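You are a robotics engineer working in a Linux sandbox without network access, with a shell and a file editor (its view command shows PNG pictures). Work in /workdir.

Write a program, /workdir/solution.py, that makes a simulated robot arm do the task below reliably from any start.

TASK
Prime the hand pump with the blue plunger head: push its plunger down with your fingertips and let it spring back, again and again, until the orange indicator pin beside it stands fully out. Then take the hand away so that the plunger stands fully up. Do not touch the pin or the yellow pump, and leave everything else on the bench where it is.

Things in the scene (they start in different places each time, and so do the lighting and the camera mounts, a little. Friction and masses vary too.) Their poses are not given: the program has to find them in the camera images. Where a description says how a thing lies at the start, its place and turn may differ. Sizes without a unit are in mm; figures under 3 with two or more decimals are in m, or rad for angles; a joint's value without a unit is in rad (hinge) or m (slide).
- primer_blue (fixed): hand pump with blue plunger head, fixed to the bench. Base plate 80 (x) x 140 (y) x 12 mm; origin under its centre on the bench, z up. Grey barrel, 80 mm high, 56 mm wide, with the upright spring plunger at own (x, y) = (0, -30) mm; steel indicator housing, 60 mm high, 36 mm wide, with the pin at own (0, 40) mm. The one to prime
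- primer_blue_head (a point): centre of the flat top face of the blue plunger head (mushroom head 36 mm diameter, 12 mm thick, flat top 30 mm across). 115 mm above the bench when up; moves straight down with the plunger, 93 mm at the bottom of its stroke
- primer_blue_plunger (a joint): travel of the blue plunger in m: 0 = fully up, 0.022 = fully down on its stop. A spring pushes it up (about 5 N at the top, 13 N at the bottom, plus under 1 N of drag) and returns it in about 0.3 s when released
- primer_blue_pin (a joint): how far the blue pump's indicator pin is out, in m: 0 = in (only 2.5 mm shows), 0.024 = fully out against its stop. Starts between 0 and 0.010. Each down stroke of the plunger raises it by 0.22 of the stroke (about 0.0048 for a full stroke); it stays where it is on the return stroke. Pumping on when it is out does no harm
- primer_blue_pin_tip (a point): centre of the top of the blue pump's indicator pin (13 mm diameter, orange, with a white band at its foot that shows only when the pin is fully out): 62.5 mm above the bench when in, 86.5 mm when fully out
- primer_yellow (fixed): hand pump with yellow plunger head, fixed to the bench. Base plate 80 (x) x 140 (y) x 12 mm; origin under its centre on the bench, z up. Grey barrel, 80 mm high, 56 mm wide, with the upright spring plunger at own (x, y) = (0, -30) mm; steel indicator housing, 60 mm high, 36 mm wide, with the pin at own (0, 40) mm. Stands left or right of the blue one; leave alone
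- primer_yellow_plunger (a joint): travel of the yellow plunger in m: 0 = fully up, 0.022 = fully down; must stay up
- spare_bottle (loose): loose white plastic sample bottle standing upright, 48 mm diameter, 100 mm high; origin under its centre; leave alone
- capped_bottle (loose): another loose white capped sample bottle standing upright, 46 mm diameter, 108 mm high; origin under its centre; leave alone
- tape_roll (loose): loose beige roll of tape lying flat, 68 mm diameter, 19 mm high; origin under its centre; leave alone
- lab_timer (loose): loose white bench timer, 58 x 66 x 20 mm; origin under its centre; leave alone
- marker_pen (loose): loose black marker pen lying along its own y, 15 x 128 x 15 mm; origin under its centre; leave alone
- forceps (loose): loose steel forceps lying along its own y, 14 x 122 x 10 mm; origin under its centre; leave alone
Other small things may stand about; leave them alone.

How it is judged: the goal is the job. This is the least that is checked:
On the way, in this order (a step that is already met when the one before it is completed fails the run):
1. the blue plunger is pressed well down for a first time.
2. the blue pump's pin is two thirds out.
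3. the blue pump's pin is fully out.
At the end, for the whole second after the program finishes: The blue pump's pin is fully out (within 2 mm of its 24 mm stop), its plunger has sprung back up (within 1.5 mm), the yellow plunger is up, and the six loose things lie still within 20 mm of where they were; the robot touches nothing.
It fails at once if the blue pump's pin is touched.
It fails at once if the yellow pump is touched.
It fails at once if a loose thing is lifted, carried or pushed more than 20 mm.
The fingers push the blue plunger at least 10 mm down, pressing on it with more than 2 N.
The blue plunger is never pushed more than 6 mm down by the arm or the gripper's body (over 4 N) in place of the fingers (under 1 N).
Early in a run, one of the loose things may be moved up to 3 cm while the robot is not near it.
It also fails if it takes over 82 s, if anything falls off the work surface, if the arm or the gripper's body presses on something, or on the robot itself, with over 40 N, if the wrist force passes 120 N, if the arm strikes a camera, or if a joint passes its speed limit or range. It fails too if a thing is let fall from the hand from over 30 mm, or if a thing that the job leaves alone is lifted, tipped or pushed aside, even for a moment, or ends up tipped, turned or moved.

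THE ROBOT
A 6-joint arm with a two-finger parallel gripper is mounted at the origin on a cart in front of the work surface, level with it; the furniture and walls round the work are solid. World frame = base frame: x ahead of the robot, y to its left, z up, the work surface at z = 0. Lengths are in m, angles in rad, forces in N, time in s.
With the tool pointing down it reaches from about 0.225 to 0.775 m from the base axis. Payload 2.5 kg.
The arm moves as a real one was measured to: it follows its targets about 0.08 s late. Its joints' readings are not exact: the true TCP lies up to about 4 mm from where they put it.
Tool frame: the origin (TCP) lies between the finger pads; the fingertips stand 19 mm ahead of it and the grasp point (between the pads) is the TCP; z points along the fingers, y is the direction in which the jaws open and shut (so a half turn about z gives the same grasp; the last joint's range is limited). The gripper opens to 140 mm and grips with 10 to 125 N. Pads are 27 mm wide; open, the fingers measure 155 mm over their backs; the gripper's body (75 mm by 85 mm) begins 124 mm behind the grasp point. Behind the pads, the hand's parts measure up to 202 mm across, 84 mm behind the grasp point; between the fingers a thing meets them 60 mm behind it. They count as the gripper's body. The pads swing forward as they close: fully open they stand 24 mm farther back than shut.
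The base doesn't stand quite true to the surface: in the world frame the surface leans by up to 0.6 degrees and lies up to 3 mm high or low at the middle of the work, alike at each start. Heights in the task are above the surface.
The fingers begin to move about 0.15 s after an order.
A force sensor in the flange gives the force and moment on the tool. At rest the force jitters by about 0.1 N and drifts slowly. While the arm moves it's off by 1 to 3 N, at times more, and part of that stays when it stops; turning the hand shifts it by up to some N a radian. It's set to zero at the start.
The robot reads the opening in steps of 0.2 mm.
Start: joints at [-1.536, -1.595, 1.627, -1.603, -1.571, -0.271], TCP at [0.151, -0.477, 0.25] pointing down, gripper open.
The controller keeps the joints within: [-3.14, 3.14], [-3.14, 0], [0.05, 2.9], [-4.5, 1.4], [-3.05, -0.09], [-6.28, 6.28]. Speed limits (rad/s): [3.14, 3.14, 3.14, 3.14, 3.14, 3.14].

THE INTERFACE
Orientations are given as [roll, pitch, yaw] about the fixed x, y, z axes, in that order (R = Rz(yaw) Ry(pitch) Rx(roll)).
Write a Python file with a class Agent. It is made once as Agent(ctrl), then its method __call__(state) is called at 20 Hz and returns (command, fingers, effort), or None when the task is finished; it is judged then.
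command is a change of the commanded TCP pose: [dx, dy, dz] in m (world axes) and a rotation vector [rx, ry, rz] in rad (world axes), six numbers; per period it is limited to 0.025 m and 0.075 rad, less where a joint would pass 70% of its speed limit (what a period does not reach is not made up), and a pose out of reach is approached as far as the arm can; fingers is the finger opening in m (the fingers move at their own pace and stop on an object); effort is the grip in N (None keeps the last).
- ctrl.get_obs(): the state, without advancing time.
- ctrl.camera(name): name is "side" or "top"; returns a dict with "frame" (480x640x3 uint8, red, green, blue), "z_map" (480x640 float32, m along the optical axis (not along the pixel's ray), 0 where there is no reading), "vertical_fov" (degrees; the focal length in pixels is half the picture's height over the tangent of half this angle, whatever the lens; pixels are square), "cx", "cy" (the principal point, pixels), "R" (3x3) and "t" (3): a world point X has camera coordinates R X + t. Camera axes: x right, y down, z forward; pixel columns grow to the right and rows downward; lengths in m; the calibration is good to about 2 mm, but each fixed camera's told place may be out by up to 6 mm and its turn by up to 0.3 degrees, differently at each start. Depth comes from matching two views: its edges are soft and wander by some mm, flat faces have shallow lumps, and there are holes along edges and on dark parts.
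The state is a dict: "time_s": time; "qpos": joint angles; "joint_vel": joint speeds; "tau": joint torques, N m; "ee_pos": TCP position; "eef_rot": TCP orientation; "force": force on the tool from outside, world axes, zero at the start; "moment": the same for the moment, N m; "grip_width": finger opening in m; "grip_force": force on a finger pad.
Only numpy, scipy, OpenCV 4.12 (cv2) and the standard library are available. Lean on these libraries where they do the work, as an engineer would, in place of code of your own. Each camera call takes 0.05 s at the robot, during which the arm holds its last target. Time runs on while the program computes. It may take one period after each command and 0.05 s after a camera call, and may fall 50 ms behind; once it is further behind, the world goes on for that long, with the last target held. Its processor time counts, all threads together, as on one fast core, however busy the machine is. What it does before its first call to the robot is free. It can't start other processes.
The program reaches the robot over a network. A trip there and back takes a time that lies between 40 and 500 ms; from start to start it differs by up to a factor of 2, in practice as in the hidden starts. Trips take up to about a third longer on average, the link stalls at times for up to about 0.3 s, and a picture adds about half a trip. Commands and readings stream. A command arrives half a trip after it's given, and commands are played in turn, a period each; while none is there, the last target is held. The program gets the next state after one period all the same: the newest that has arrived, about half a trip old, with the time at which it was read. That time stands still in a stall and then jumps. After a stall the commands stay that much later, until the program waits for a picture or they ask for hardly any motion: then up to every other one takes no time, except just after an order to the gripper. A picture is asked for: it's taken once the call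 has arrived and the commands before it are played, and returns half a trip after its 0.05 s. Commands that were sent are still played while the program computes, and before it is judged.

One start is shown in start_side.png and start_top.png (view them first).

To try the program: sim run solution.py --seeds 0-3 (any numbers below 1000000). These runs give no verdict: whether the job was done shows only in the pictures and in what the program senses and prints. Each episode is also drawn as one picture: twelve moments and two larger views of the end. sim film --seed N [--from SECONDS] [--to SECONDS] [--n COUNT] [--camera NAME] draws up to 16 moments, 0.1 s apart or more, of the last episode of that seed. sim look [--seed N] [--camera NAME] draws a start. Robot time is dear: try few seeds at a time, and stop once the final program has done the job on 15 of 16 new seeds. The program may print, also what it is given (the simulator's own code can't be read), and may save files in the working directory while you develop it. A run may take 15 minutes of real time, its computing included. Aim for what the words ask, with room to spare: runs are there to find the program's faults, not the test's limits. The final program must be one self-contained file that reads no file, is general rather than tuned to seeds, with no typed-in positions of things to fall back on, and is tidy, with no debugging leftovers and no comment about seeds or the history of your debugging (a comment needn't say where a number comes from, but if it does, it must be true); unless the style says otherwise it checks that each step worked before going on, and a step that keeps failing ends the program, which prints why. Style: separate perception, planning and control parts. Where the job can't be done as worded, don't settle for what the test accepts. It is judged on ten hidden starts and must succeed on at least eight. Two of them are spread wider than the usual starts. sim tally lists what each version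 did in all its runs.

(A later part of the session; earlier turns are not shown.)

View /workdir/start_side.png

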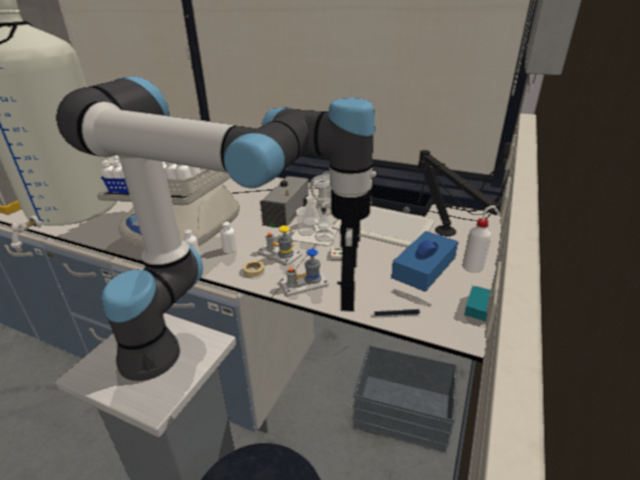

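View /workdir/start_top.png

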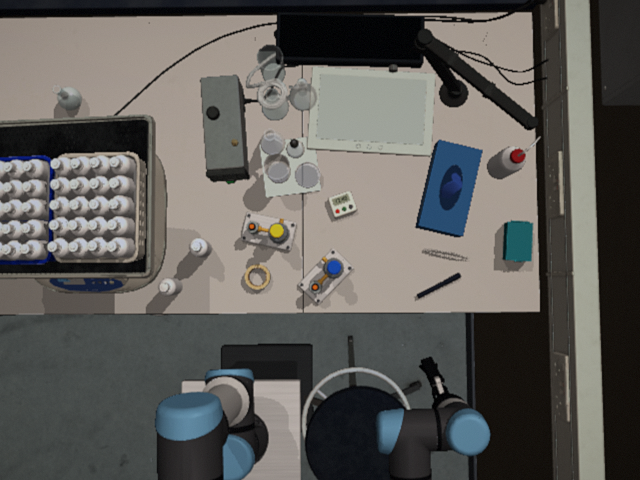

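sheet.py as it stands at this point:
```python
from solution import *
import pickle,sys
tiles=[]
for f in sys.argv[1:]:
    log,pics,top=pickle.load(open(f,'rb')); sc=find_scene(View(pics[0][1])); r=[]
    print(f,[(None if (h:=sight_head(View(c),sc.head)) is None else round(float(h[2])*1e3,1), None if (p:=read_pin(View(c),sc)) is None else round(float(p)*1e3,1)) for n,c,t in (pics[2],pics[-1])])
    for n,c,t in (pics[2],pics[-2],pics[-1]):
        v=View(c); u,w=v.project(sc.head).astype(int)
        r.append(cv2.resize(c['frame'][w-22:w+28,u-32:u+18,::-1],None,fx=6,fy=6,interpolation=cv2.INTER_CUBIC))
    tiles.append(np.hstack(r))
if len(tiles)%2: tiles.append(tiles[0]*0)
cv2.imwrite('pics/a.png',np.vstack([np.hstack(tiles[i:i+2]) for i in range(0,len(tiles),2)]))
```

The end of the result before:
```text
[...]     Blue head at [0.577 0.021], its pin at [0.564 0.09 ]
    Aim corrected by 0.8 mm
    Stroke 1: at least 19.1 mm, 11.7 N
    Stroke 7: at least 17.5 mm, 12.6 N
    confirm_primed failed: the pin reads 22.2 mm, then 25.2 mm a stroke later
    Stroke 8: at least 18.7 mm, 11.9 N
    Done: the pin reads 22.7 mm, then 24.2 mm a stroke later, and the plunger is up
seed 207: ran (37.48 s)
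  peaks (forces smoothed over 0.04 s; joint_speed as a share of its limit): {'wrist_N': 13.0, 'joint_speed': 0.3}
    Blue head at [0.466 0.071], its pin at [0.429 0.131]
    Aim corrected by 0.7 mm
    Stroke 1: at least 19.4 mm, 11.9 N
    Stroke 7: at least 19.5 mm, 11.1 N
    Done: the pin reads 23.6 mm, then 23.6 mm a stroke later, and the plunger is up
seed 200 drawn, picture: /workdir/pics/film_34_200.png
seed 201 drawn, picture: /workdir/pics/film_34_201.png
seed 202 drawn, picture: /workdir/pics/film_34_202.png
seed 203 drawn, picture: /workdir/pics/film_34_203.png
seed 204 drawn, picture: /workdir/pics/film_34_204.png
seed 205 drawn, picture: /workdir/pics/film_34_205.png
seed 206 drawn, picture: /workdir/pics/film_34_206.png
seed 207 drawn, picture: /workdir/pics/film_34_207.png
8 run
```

```bash
cd /workdir; sim run solution.py --seeds 208-215 | tee f3.txt | grep -v "Stroke [2-6]\|printed"; cat f2.txt f3.txt | grep -o "at least [0-9.]*" | sort -k3 -n | sed -n '1,4p;$p'; python3 - <<'E'
import cv2,glob,numpy as np
T=[]
for s in range(200,216):
    im=cv2.imread(glob.glob(f'pics/film_*_{s}.png')[0])
    t=np.hstack([im[675+140:675+330,120:470],cv2.resize(im[675+130:675+280,600+200:600+380],(228,190),interpolation=cv2.INTER_CUBIC)])
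    t=cv2.resize(t,None,fx=1.3,fy=1.3,interpolation=cv2.INTER_CUBIC)
    cv2.putText(t,str(s),(4,20),0,.7,(0,0,255),2); T.append(t)
cv2.imwrite('pics/a.png',np.vstack([np.hstack(T[i:i+2]) for i in range(0,16,2)]))
E
sim tally
```

View /workdir/pics/a.png

```text
seed 208: ran (33.8 s)
  peaks (forces smoothed over 0.04 s; joint_speed as a share of its limit): {'wrist_N': 13.08, 'joint_speed': 0.33}
    Blue head at [ 0.539 -0.239], its pin at [ 0.527 -0.17 ]
    Aim corrected by 1.3 mm
    Stroke 1: at least 19.1 mm, 11.7 N
    Stroke 7: at least 19.3 mm, 11.0 N
    Done: the pin reads 24.1 mm, then 24.1 mm a stroke later, and the plunger is up
seed 209: ran (37.11 s)
  peaks (forces smoothed over 0.04 s; joint_speed as a share of its limit): {'wrist_N': 12.93, 'joint_speed': 0.29}
    Blue head at [ 0.518 -0.05 ], its pin at [0.538 0.017]
    Aim corrected by 3.8 mm
    Stroke 1: at least 19.3 mm, 11.6 N
    Stroke 7: at least 18.9 mm, 11.7 N
    Done: the pin reads 23.7 mm, then 23.7 mm a stroke later, and the plunger is up
seed 210: ran (34.15 s)
  peaks (forces smoothed over 0.04 s; joint_speed as a share of its limit): {'wrist_N': 12.67, 'joint_speed': 0.36}
    Blue head at [ 0.508 -0.302], its pin at [ 0.506 -0.232]
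    Aim corrected by 12.4 mm
    Stroke 1: at least 19.0 mm, 10.2 N
    Stroke 7: at least 17.8 mm, 12.0 N
    Done: the pin reads 25.0 mm, then 25.0 mm a stroke later, and the plunger is up
seed 211: ran (34.69 s)
  peaks (forces smoothed over 0.04 s; joint_speed as a share of its limit): {'wrist_N': 12.88, 'joint_speed': 0.29}
    Blue head at [0.494 0.045], its pin at [0.475 0.112]
    Aim corrected by 1.4 mm
    Stroke 1: at least 19.4 mm, 12.6 N
    Stroke 7: at least 18.6 mm, 11.6 N
    Done: the pin reads 26.7 mm, then 26.7 mm a stroke later, and the plunger is up
seed 212: ran (37.28 s)
  peaks (forces smoothed over 0.04 s; joint_speed as a share of its limit): {'wrist_N': 12.75, 'joint_speed': 0.35}
    Blue head at [ 0.558 -0.355], its pin at [ 0.517 -0.298]
    Aim corrected by 1.3 mm
    Stroke 1: at least 19.0 mm, 11.7 N
    Stroke 7: at least 18.8 mm, 12.0 N
    Stroke 8: at least 18.3 mm, 11.2 N
    Done: the pin reads 22.9 mm, then 22.9 mm a stroke later, and the plunger is up
seed 213: ran (35.6 s)
  peaks (forces smoothed over 0.04 s; joint_speed as a share of its limit): {'wrist_N': 12.72, 'joint_speed': 0.34}
    Blue head at [ 0.556 -0.29 ], its pin at [ 0.571 -0.221]
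    Aim corrected by 4.5 mm
    Stroke 1: at least 19.1 mm, 10.7 N
    Stroke 7: at least 18.5 mm, 11.2 N
    Done: the pin reads 26.7 mm, then 28.2 mm a stroke later, and the plunger is up
seed 214: ran (34.16 s)
  peaks (forces smoothed over 0.04 s; joint_speed as a share of its limit): {'wrist_N': 12.91, 'joint_speed': 0.32}
    Blue head at [ 0.443 -0.065], its pin at [0.424 0.002]
    Aim corrected by 3.1 mm
    Stroke 1: at least 19.3 mm, 11.1 N
    Stroke 7: at least 15.2 mm, 12.4 N
    Done: the pin reads 28.1 mm, then 28.1 mm a stroke later, and the plunger is up
seed 215: ran (35.31 s)
  peaks (forces smoothed over 0.04 s; joint_speed as a share of its limit): {'wrist_N': 12.84, 'joint_speed': 0.28}
    Blue head at [0.529 0.078], its pin at [0.475 0.122]
    Aim corrected by 1.9 mm
    Stroke 1: at least 19.3 mm, 11.7 N
    Stroke 7: at least 18.8 mm, 11.8 N
    Done: the pin reads 22.6 mm, then 22.6 mm a stroke later, and the plunger is up
seed 208 drawn, picture: /workdir/pics/film_42_208.png
seed 209 drawn, picture: /workdir/pics/film_42_209.png
seed 210 drawn, picture: /workdir/pics/film_42_210.png
seed 211 drawn, picture: /workdir/pics/film_42_211.png
seed 212 drawn, picture: /workdir/pics/film_42_212.png
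seed 213 drawn, picture: /workdir/pics/film_42_213.png
seed 214 drawn, picture: /workdir/pics/film_42_214.png
seed 215 drawn, picture: /workdir/pics/film_42_215.png
8 run
at least 15.2
at least 15.7
at least 17.2
at least 17.3
at least 19.5
version 1, grab.py: 8 runs, on seeds 0-7; peak wrist force 0 N, highest fall 0 mm, largest shift of a thing to be left alone 1 mm
version 2, probe.py: 2 runs, on seeds 3-4; peak wrist force 23 N, highest fall 0 mm, largest shift of a thing to be left alone 0 mm
version 3, dbg.py: 4 runs, on seeds 2-5; peak wrist force 13 N, highest fall 0 mm, largest shift of a thing to be left alone 1 mm
version 4, dbg.py: 4 runs, on seeds 5-8; peak wrist force 13 N, highest fall 0 mm, largest shift of a thing to be left alone 1 mm
version 5, solution.py: 7 runs, on seeds 8,100-105; peak wrist force 13 N, highest fall 0 mm, largest shift of a thing to be left alone 1 mm
version 6, dbg.py: 1 runs, on seeds 104; peak wrist force 13 N, highest fall 0 mm, largest shift of a thing to be left alone 0 mm
version 7, solution.py as it stands: 16 runs, on seeds 200-215; peak wrist force 13 N, highest fall 0 mm, largest shift of a thing to be left alone 1 mm
```

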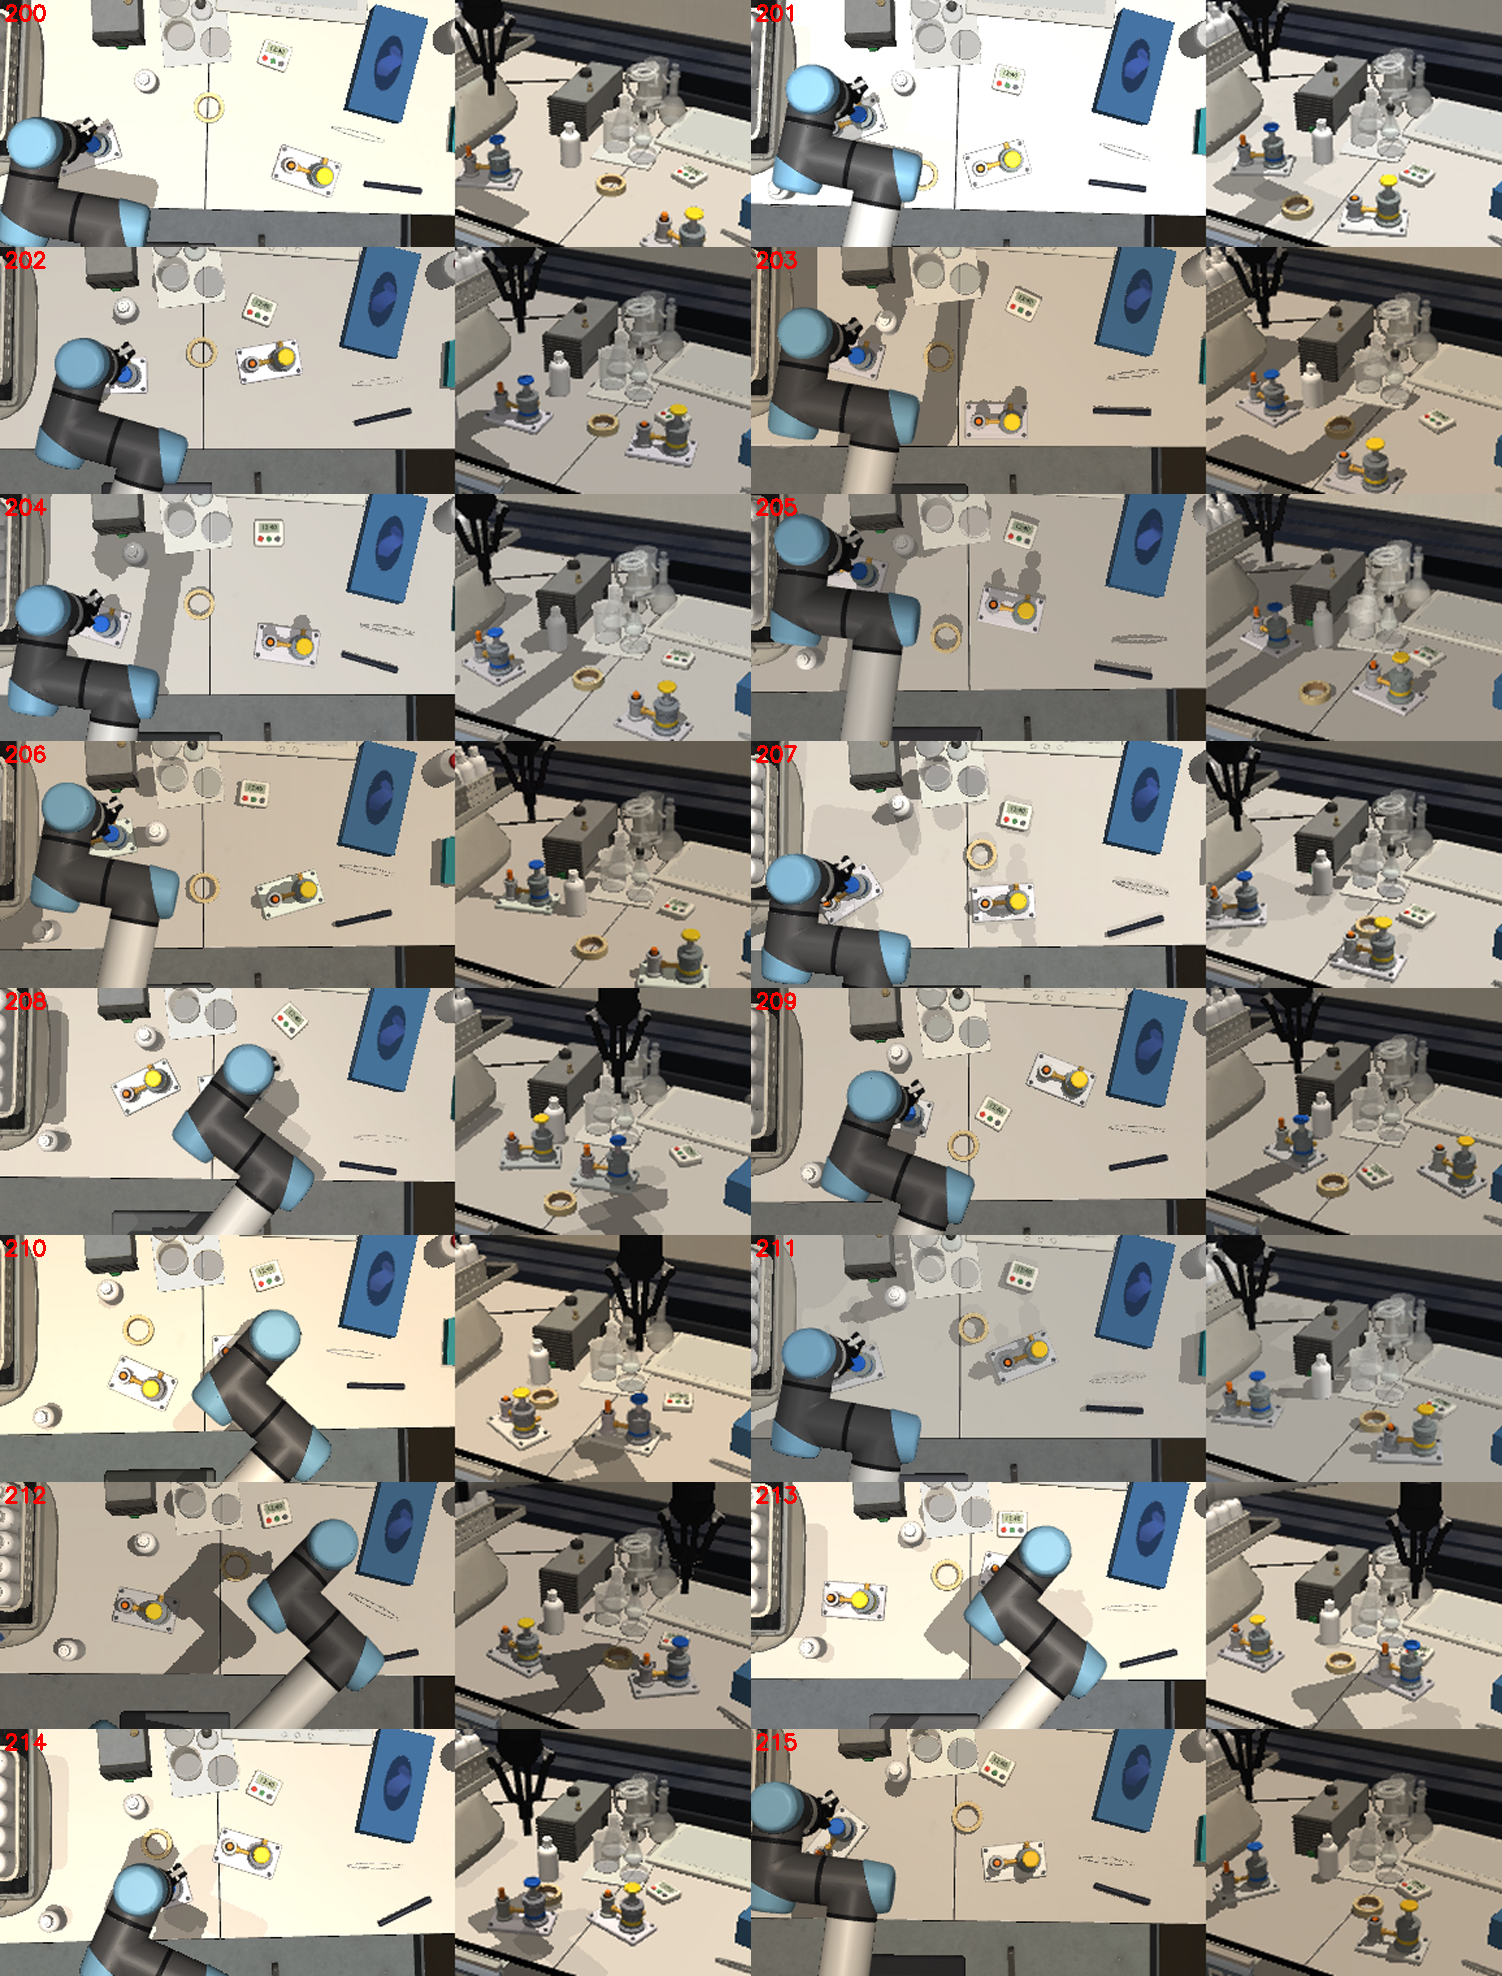

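```bash
cd /workdir; rm -rf grab.py probe.py dbg.py hook.py off.py sheet.py v.py o.txt f?.txt data __pycache__; cat solution.py; ls
```

```text
"""Prime the blue hand pump with the tips of the shut fingers.

The top camera finds the pump, the side camera centres the fingers on the plunger head and
reads the indicator pin, and touch gives the head's height and the length of every stroke.
Lengths are in m, angles in rad, forces in N, times in s.
"""
from dataclasses import dataclass

import cv2
import numpy as np
from scipy import ndimage, signal, spatial

UP = np.array([0.0, 0.0, 1.0])

# The pump
HEAD_HEIGHT = 0.115
HEAD_DIAMETER = 0.036
HEAD_FLAT_RADIUS = 0.015
PIN_DISTANCE = 0.070
PIN_RADIUS = 0.0065
PIN_IN_HEIGHT = 0.0625
PIN_TRAVEL = 0.024
PIN_PER_STROKE = 0.22

# The robot
PERIOD = 0.05
TIP_AHEAD = 0.019


class StepFailed(Exception):
    """A step did not have the effect it should have had."""


# ------------------------------------------------------------------------------- perception

BLUE_HSV = ((98, 110, 35), (128, 255, 255))
ORANGE_HSV = ((2, 110, 45), (18, 255, 255))
CELL = 0.0005


class View:
    """One camera picture with its geometry."""

    def __init__(self, shot):
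        self.rgb, self.depth = shot["frame"], shot["z_map"]
        self.R, self.t = np.asarray(shot["R"]), np.asarray(shot["t"])
        self.focal = self.rgb.shape[0] / 2 / np.tan(np.radians(shot["vertical_fov"]) / 2)
        self.principal = np.array([shot["cx"], shot["cy"]])
        self.origin = -self.t @ self.R

    def project(self, points):
        local = points @ self.R.T + self.t
        return local[..., :2] / local[..., 2:] * self.focal + self.principal

    def rays(self, pixels):
        """World directions through pixels, scaled to unit depth."""
        slopes = (pixels - self.principal) / self.focal
        return slopes @ self.R[:2] + self.R[2]

    def point_at_height(self, pixel, height):
        ray = self.rays(pixel)
        return self.origin + ray * (height - self.origin[2]) / ray[2]

    def cloud(self):
        """World point of every pixel, NaN where there is no depth."""
        rows, cols = np.indices(self.depth.shape)
        depth = np.where(self.depth > 0, self.depth, np.nan)
        return self.origin + self.rays(np.dstack([cols, rows])) * depth[..., None]

    def sample(self, image, points):
        """Values of an image at a grid of world points."""
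        return cv2.remap(image, self.project(points).astype(np.float32), None, cv2.INTER_LINEAR)

    def axes_at(self, point):
        """Level unit vectors at a point: away from the camera, and to the camera's right."""
        away = (point - self.origin) * [1, 1, 0]
        away /= np.linalg.norm(away)
        return away, np.cross(away, UP)

    def slope_at(self, point):
        """How much higher a thing looks for each metre that it lies behind this point."""
        sight = self.origin - point
        return sight[2] / np.hypot(*sight[:2])


class Elevation:
    """A picture redrawn to scale on the upright plane through a point, facing the camera.

    Columns run to the right (`across`) and rows upward (`above`), measured from the point.
    """

    def __init__(self, view, point, half_width, low, high):
        self.across = np.arange(-half_width, half_width, CELL)
        self.above = np.arange(low, high, CELL)
        right = view.axes_at(point)[1]
        grid = point + self.across[None, :, None] * right + self.above[:, None, None] * UP
        self.rgb = view.sample(view.rgb, grid)
        self.grey = cv2.cvtColor(self.rgb, cv2.COLOR_RGB2GRAY)

    def top_of_part(self, hsv_range, tint_weights, widths):
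        """(across, above) of the middle of a coloured part's upper edge, or None."""
        labels, count = ndimage.label(colour_mask(self.rgb, hsv_range))
        if count == 0:
            return None
        core = labels == 1 + np.argmax(np.bincount(labels.ravel())[1:])
        tint = self.rgb @ np.array(tint_weights, float)
        # A low threshold keeps the shadowed side of a part that is partly lit.
        labels, _ = ndimage.label(tint > 0.3 * np.percentile(tint[core], 90))
        rows, cols = np.nonzero(labels == labels[ndimage.maximum_position(tint, core)])
        if not widths[0] < np.ptp(cols) * CELL < widths[1]:
            return None
        middle = self.across[cols].mean()
        profile = tint[:, np.abs(self.across - middle) < 0.004].mean(axis=1)
        fall = -ndimage.gaussian_filter1d(profile, 2, order=1)[:rows.max() + 6]
        edges, _ = signal.find_peaks(fall, height=0.4 * fall.max())
        return (middle, self.above[edges[-1]]) if len(edges) else None


@dataclass
class Scene:
    head: np.ndarray           # centre of the blue head's top face
    pin: np.ndarray            # centre of the pin's tip as it stands when fully in
    obstacles: spatial.KDTree  # (x, y) of everything clearly taller than the head


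def colour_mask(rgb, hsv_range):
    return cv2.inRange(cv2.cvtColor(rgb, cv2.COLOR_RGB2HSV), *hsv_range)


def find_scene(top):
    """Find the blue pump from above: a blue disc of the right size and height beside a pin."""
    cloud = top.cloud()
    z = cloud[..., 2]
    heights = np.nan_to_num(z - np.median(z[np.abs(z) < 0.03])).astype(np.float32)
    for head in find_blue_heads(top, heights):
        pin = find_pin(top, heights, head)
        if pin is not None:
            tall = cv2.medianBlur(heights, 5) > HEAD_HEIGHT + 0.02
            return Scene(head, pin, spatial.KDTree(cloud[tall & (z > HEAD_HEIGHT)][::4, :2]))
    raise StepFailed("no blue plunger head with a pin beside it in the top picture")


def find_blue_heads(top, heights):
    """Centres of the blue discs that could be the head, the best match first."""
    mask = colour_mask(top.rgb, BLUE_HSV)
    mask = cv2.morphologyEx(mask, cv2.MORPH_OPEN, np.ones((3, 3), np.uint8))
    count, labels, stats, centres = cv2.connectedComponentsWithStats(mask)
    matches = []
    for i in range(1, count):
        head = top.point_at_height(centres[i], HEAD_HEIGHT)
        diameter = HEAD_DIAMETER * top.focal / (top.R[2] @ (head - top.origin))
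        width, length, area = stats[i, 2:]
        misfit = np.abs(np.array([width, length, np.sqrt(4 * area / np.pi)]) / diameter - 1).max()
        if misfit < 0.3 and abs(np.percentile(heights[labels == i], 75) - HEAD_HEIGHT) < 0.03:
            matches.append((misfit, head))
    return [head for _, head in sorted(matches, key=lambda match: match[0])]


def find_pin(top, heights, head):
    """The raised orange spot on the circle round the head where the pin must be, or None."""
    angles = np.radians(np.arange(0, 360, 0.5))
    outward = np.column_stack([np.cos(angles), np.sin(angles), np.zeros_like(angles)])
    centre = np.array([head[0], head[1], PIN_IN_HEIGHT])
    radii = PIN_DISTANCE + np.linspace(-0.6, 0.6, 5) * PIN_RADIUS
    ring = centre + radii[:, None, None] * outward
    rgb = top.sample(top.rgb, ring)
    raised = top.sample(cv2.dilate(heights, np.ones((5, 5), np.uint8)), ring) > PIN_IN_HEIGHT / 2
    tint = (rgb @ np.array([1.0, -1.0, 0.0]) * raised).mean(axis=0)
    best = np.argmax(ndimage.gaussian_filter1d(tint, 8, mode="wrap"))
    if tint[best] < 15:
        return None
    return centre + PIN_DISTANCE * outward[best]


def sight_head(side, head):
    """Shift from `head` to where the side camera sees the head's top face, or None."""
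    edge = Elevation(side, head, 0.045, -0.035, 0.035).top_of_part(
        BLUE_HSV, (-0.5, -0.5, 1), (0.75 * HEAD_DIAMETER, 1.35 * HEAD_DIAMETER))
    if edge is None:
        return None
    far_rim = HEAD_FLAT_RADIUS * side.slope_at(head)
    return edge[0] * side.axes_at(head)[1] + (edge[1] - far_rim) * UP


def sight_fingers(side, tips):
    """Sideways shift from `tips` to where the side camera sees the dark, shut fingers."""
    patch = finger_patch(side, tips)
    peaks, shape = signal.find_peaks(
        -patch.grey.mean(axis=0), prominence=30, width=(0.008 / CELL, 0.028 / CELL))
    if len(peaks) == 0:
        raise StepFailed("the fingers do not stand out in the side picture")
    best = np.argmax(shape["prominences"])
    middle = (shape["left_ips"][best] + shape["right_ips"][best]) / 2
    return (patch.across[0] + middle * CELL) * side.axes_at(tips)[1]


def finger_patch(side, tips):
    """The part of the side picture that the fingers cross just above their tips."""
    return Elevation(side, tips, 0.032, 0.012, 0.032)


def read_pin(side, scene, head_shift):
    """How far the pin is out, or None if hidden. The sighting of the head is the datum."""
    patch = Elevation(side, scene.pin + head_shift, 0.014, -0.004, PIN_TRAVEL + 0.015)
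    edge = patch.top_of_part(ORANGE_HSV, (1, -1, 0), (PIN_RADIUS, 3.5 * PIN_RADIUS))
    return None if edge is None else edge[1] - PIN_RADIUS * side.slope_at(scene.pin)


def contact_height(trace):
    """Height at which the fingertips first met something in a trace of (height, touching)."""
    first = next(i for i, (_, touching) in enumerate(trace) if touching)
    free, loaded = trace[max(first - 1, 0)][0], trace[first][0]
    # Across a gap in the readings, erring high keeps the strokes off the plunger's stop.
    return max((free + loaded) / 2, free - 0.001)


def pressed_travel(trace):
    """How far the fingertips moved while they pressed on something."""
    heights = [height for height, touching in trace if touching]
    return np.ptp(heights) if heights else 0.0


# --------------------------------------------------------------------------------- planning

CLEAR_GAP = 0.115      # fingertips above the head for travelling and looking
SIGHTING_GAP = 0.045   # fingertips above the head while the side camera measures them
RELEASE_GAP = 0.006    # fingertips above the head between strokes
SEARCH_GAP = 0.012     # the head is felt for within this of its nominal height
STROKE = 0.020         # 2 mm short of the plunger's hard stop
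HAND_ROOM = 0.10       # radius kept free of tall things round a sighting spot
KNUCKLE_OFFSET = 0.05  # from the tool axis to either knuckle of the shut hand
KNUCKLE_ROOM = 0.065   # radius kept free of tall things round a knuckle


def plan_turn(yaw, goal_yaw):
    """Least turn to a yaw; the hand is alike after half a turn."""
    return (goal_yaw - yaw + np.pi / 2) % np.pi - np.pi / 2


def plan_facing_yaw(side, scene):
    """Yaw that lays the pads' width along the side camera's line of sight.

    The fingertips are then narrow only in the direction which that camera measures well.
    """
    away = side.axes_at(scene.head)[0]
    return np.arctan2(away[1], away[0])


def plan_pressing_yaw(side, scene):
    """Yaw nearest to the facing one that keeps the hand's knuckles away from tall things."""
    def room(yaw):
        knuckle = KNUCKLE_OFFSET * np.array([-np.sin(yaw), np.cos(yaw)])
        distances, _ = scene.obstacles.query(scene.head[:2] + [knuckle, -knuckle])
        return min(*distances, KNUCKLE_ROOM)

    turns = np.radians(sorted(range(-90, 90, 15), key=abs))
    return max(plan_facing_yaw(side, scene) + turns, key=room)


def plan_sighting_spots(side, scene):
    """Free places near the head to show the fingers against a light background, best first."""
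    away, right = side.axes_at(scene.head)
    above = scene.head + SIGHTING_GAP * UP
    spots = np.array([above - back * away + aside * right
                      for back in (0, 0.05, 0.10) for aside in (0, 0.04, -0.04, 0.08, -0.08)])
    room, _ = scene.obstacles.query(spots[:, :2])

    def merit(spot):
        darkest = finger_patch(side, spot).grey.mean(axis=0).min()
        return min(darkest, 130) - 300 * np.linalg.norm(spot - above)

    return sorted(spots[room > HAND_ROOM], key=merit, reverse=True)


def plan_steps(shift, turn, speed, turn_speed=1.0, ramp_periods=4):
    """Commands for a straight move at a steady speed, eased in and out."""
    periods = int(max(np.linalg.norm(shift) / speed, abs(turn) / turn_speed) / PERIOD) + 1
    shares = np.convolve(np.ones(periods), np.ones(ramp_periods))
    return np.outer(shares / shares.sum(), [*shift, 0, 0, turn])


# ---------------------------------------------------------------------------------- control

TRAVEL_SPEED = 0.20
APPROACH_SPEED = 0.10
STROKE_SPEED = 0.035
FEEL_SPEED = 0.006
GRIP_EFFORT = 60.0
TOUCH_FORCE = 1.0       # on a pad
SPRING_FORCE = 6.0      # least wrist force that counts as a compressed spring
FORCE_LIMIT = 30.0
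RETURN_TIME = 0.3
PIN_TOLERANCE = 0.006   # allowed for the side camera's reading of the pin against the head
HEAD_TOLERANCE = 0.004  # allowed between two of its sightings of the raised head
TRIES = 3
DEADLINE = 72.0


class Arm:
    """Moves the fingertips. Motions are generators that yield one command per period."""

    def __init__(self, state):
        self.state = state
        self.target = self.tips
        self.tare()

    @property
    def tips(self):
        return np.asarray(self.state["ee_pos"]) - TIP_AHEAD * UP

    @property
    def force(self):
        return np.asarray(self.state["force"]) - self.force_zero

    @property
    def touching(self):
        return self.state["grip_force"] - self.pad_zero > TOUCH_FORCE

    def update(self, state):
        self.state = state
        self.trace.append((self.tips[2], self.touching))

    def tare(self):
        """Zero the force readings and start a new trace; the hand must be free and at rest."""
        self.force_zero = np.array(self.state["force"])
        self.pad_zero = self.state["grip_force"]
        self.trace = []

    def wait(self, duration):
        for _ in range(round(duration / PERIOD)):
            yield np.zeros(6)

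    def send(self, goal, speed, turn=0.0, until_touch=False, guarded=True):
        """Stream a straight move without waiting for the arm to follow."""
        for step in plan_steps(goal - self.target, turn, speed):
            if guarded:
                self.check_force()
            if until_touch and self.touching:
                return
            self.target = self.target + step[:3]
            yield step

    def settle(self, guarded=True):
        """Hold until the arm rests at its target, less the little it yields under load."""
        for hold in self.wait(3.0):
            yield hold
            if guarded:
                self.check_force()
            at_rest = np.abs(self.state["joint_vel"]).max() < 0.01
            if at_rest and np.linalg.norm(self.tips - self.target) < 0.0025:
                return
        raise StepFailed("the arm did not reach its target")

    def move(self, goal, speed, turn=0.0, guarded=True):
        yield from self.send(goal, speed, turn, guarded=guarded)
        yield from self.settle(guarded)

    def at_height(self, height):
        return np.array([self.target[0], self.target[1], height])

    def lift(self, height, speed=APPROACH_SPEED):
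        """Go straight up, whatever the force."""
        yield from self.move(self.at_height(max(height, self.target[2])), speed, guarded=False)

    def check_force(self):
        if np.linalg.norm(self.force) > FORCE_LIMIT:
            raise StepFailed(f"unexpected force of {np.linalg.norm(self.force):.0f} N on the hand")


class Agent:
    """Runs the steps of the job in order and checks each."""

    def __init__(self, ctrl):
        self.ctrl = ctrl
        self.arm = Arm(ctrl.get_obs())
        self.scene = None
        self.head_shift = None  # the side camera's sighting of the untouched head
        self.head_top = None    # height of the head as the fingertips felt it
        self.strokes = []       # measured length of each stroke
        self.job = self.run()

    def __call__(self, state):
        self.arm.update(state)
        command = next(self.job, None)
        return None if command is None else (command, 0.0, GRIP_EFFORT)

    def look(self, camera):
        return View(self.ctrl.camera(camera))

    def run(self):
        try:
            yield from self.attempt(self.find_pump)
            yield from self.attempt(self.go_over_pump)
            yield from self.centre_fingers()
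            while PIN_PER_STROKE * sum(self.strokes) < PIN_TRAVEL:
                yield from self.attempt(self.stroke)
            yield from self.attempt(self.confirm_primed)
        except StepFailed as failure:
            print(f"Stopped: {failure}")

    def attempt(self, step, *args):
        """Run a step; if it fails, lift the hand clear and try again, a few times at most."""
        for _ in range(TRIES):
            if self.arm.state["time_s"] > DEADLINE:
                yield from self.lift_clear()
                raise StepFailed(f"no time left for {step.__name__}")
            try:
                return (yield from step(*args))
            except StepFailed as failure:
                reason = str(failure)
                print(f"{step.__name__} failed: {reason}")
                yield from self.lift_clear()
        raise StepFailed(f"{step.__name__} failed {TRIES} times: {reason}")

    def lift_clear(self):
        yield from self.arm.lift(HEAD_HEIGHT + CLEAR_GAP)

    def find_pump(self):
        yield from self.arm.wait(PERIOD)
        self.scene = find_scene(self.look("top"))
        print(f"Blue head at {self.scene.head[:2].round(3)}, its pin at {self.scene.pin[:2].round(3)}")

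    def go_over_pump(self):
        yaw = plan_facing_yaw(self.look("side"), self.scene)
        yield from self.place_hand(self.scene.head + CLEAR_GAP * UP, yaw, TRAVEL_SPEED)
        yield from self.arm.wait(0.3)
        if self.arm.state["grip_width"] > 0.002:
            raise StepFailed("the fingers are not shut")

    def place_hand(self, tips, yaw, speed):
        yield from self.arm.move(tips, speed, plan_turn(self.arm.state["eef_rot"][2], yaw))
        self.arm.tare()

    def centre_fingers(self):
        """Sight head and fingers with the same camera, so that its errors and the arm's cancel."""
        side = self.look("side")
        self.head_shift = sight_head(side, self.scene.head)
        correction = np.zeros(3)
        if self.head_shift is None:
            print("The head is hidden from the side camera: aiming by the top camera alone")
        else:
            spots = iter(plan_sighting_spots(side, self.scene))
            finger_shift = yield from self.attempt(self.show_fingers, spots)
            correction[:2] = (self.head_shift - finger_shift)[:2]
            print(f"Aim corrected by {1000 * np.linalg.norm(correction):.1f} mm")
        yield from self.attempt(self.place_hand, self.scene.head + correction + SIGHTING_GAP * UP,
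                                plan_pressing_yaw(side, self.scene), APPROACH_SPEED)

    def show_fingers(self, spots):
        spot = next(spots, None)
        if spot is None:
            raise StepFailed("no free place to show the fingers to the side camera")
        yield from self.arm.move(spot, APPROACH_SPEED)
        return sight_fingers(self.look("side"), spot)

    def feel_head(self):
        """Creep down until the pads meet the head, and note at what height they did."""
        arm = self.arm
        yield from arm.move(arm.at_height(HEAD_HEIGHT + SEARCH_GAP), APPROACH_SPEED)
        if arm.touching:
            raise StepFailed("the fingers touch something above the head")
        arm.tare()
        yield from arm.send(arm.at_height(HEAD_HEIGHT - SEARCH_GAP), FEEL_SPEED, until_touch=True)
        if not arm.touching:
            yield from arm.settle()
        if not arm.touching:
            raise StepFailed("the fingertips did not meet the head")
        self.head_top = contact_height(arm.trace)

    def stroke(self):
        """Press the plunger down, let go and give it time to spring back."""
        arm = self.arm
        if self.head_top is None:
            yield from self.feel_head()
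        else:
            yield from arm.move(arm.at_height(self.head_top + RELEASE_GAP), APPROACH_SPEED)
            arm.tare()
        yield from arm.move(arm.at_height(self.head_top - STROKE), STROKE_SPEED)
        travel, load = pressed_travel(arm.trace), arm.force[2]
        yield from arm.lift(self.head_top + RELEASE_GAP, 1.5 * STROKE_SPEED)
        yield from arm.wait(RETURN_TIME)
        if travel < STROKE / 3 or load < SPRING_FORCE:
            raise StepFailed(f"the plunger was pressed only {1000 * travel:.0f} mm, with {load:.0f} N")
        if arm.touching:
            raise StepFailed("the fingers did not come free of the head")
        self.strokes.append(travel)
        print(f"Stroke {len(self.strokes)}: at least {1000 * travel:.1f} mm, {load:.1f} N")

    def inspect(self):
        """Take the hand away, see that the plunger is up, and read the pin (None if hidden)."""
        yield from self.lift_clear()
        if self.head_shift is None:
            return None
        side = self.look("side")
        shift = sight_head(side, self.scene.head)
        if shift is None or shift[2] < self.head_shift[2] - HEAD_TOLERANCE:
            raise StepFailed("the plunger is not seen back at its full height")
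        return read_pin(side, self.scene, self.head_shift)

    def confirm_primed(self):
        """The pin is on its stop if it stands tall and one more stroke raises it no further."""
        before = yield from self.inspect()
        yield from self.stroke()
        after = yield from self.inspect()
        if before is None or after is None:
            print("Done by the measured strokes; the side camera cannot read the pin")
            return
        readings = f"the pin reads {1000 * before:.1f} mm, then {1000 * after:.1f} mm a stroke later"
        if after < PIN_TRAVEL - PIN_TOLERANCE or after - before > PIN_PER_STROKE * STROKE / 2:
            raise StepFailed(readings)
        print(f"Done: {readings}, and the plunger is up")
pics
solution.py
start_side.png
start_top.png
```

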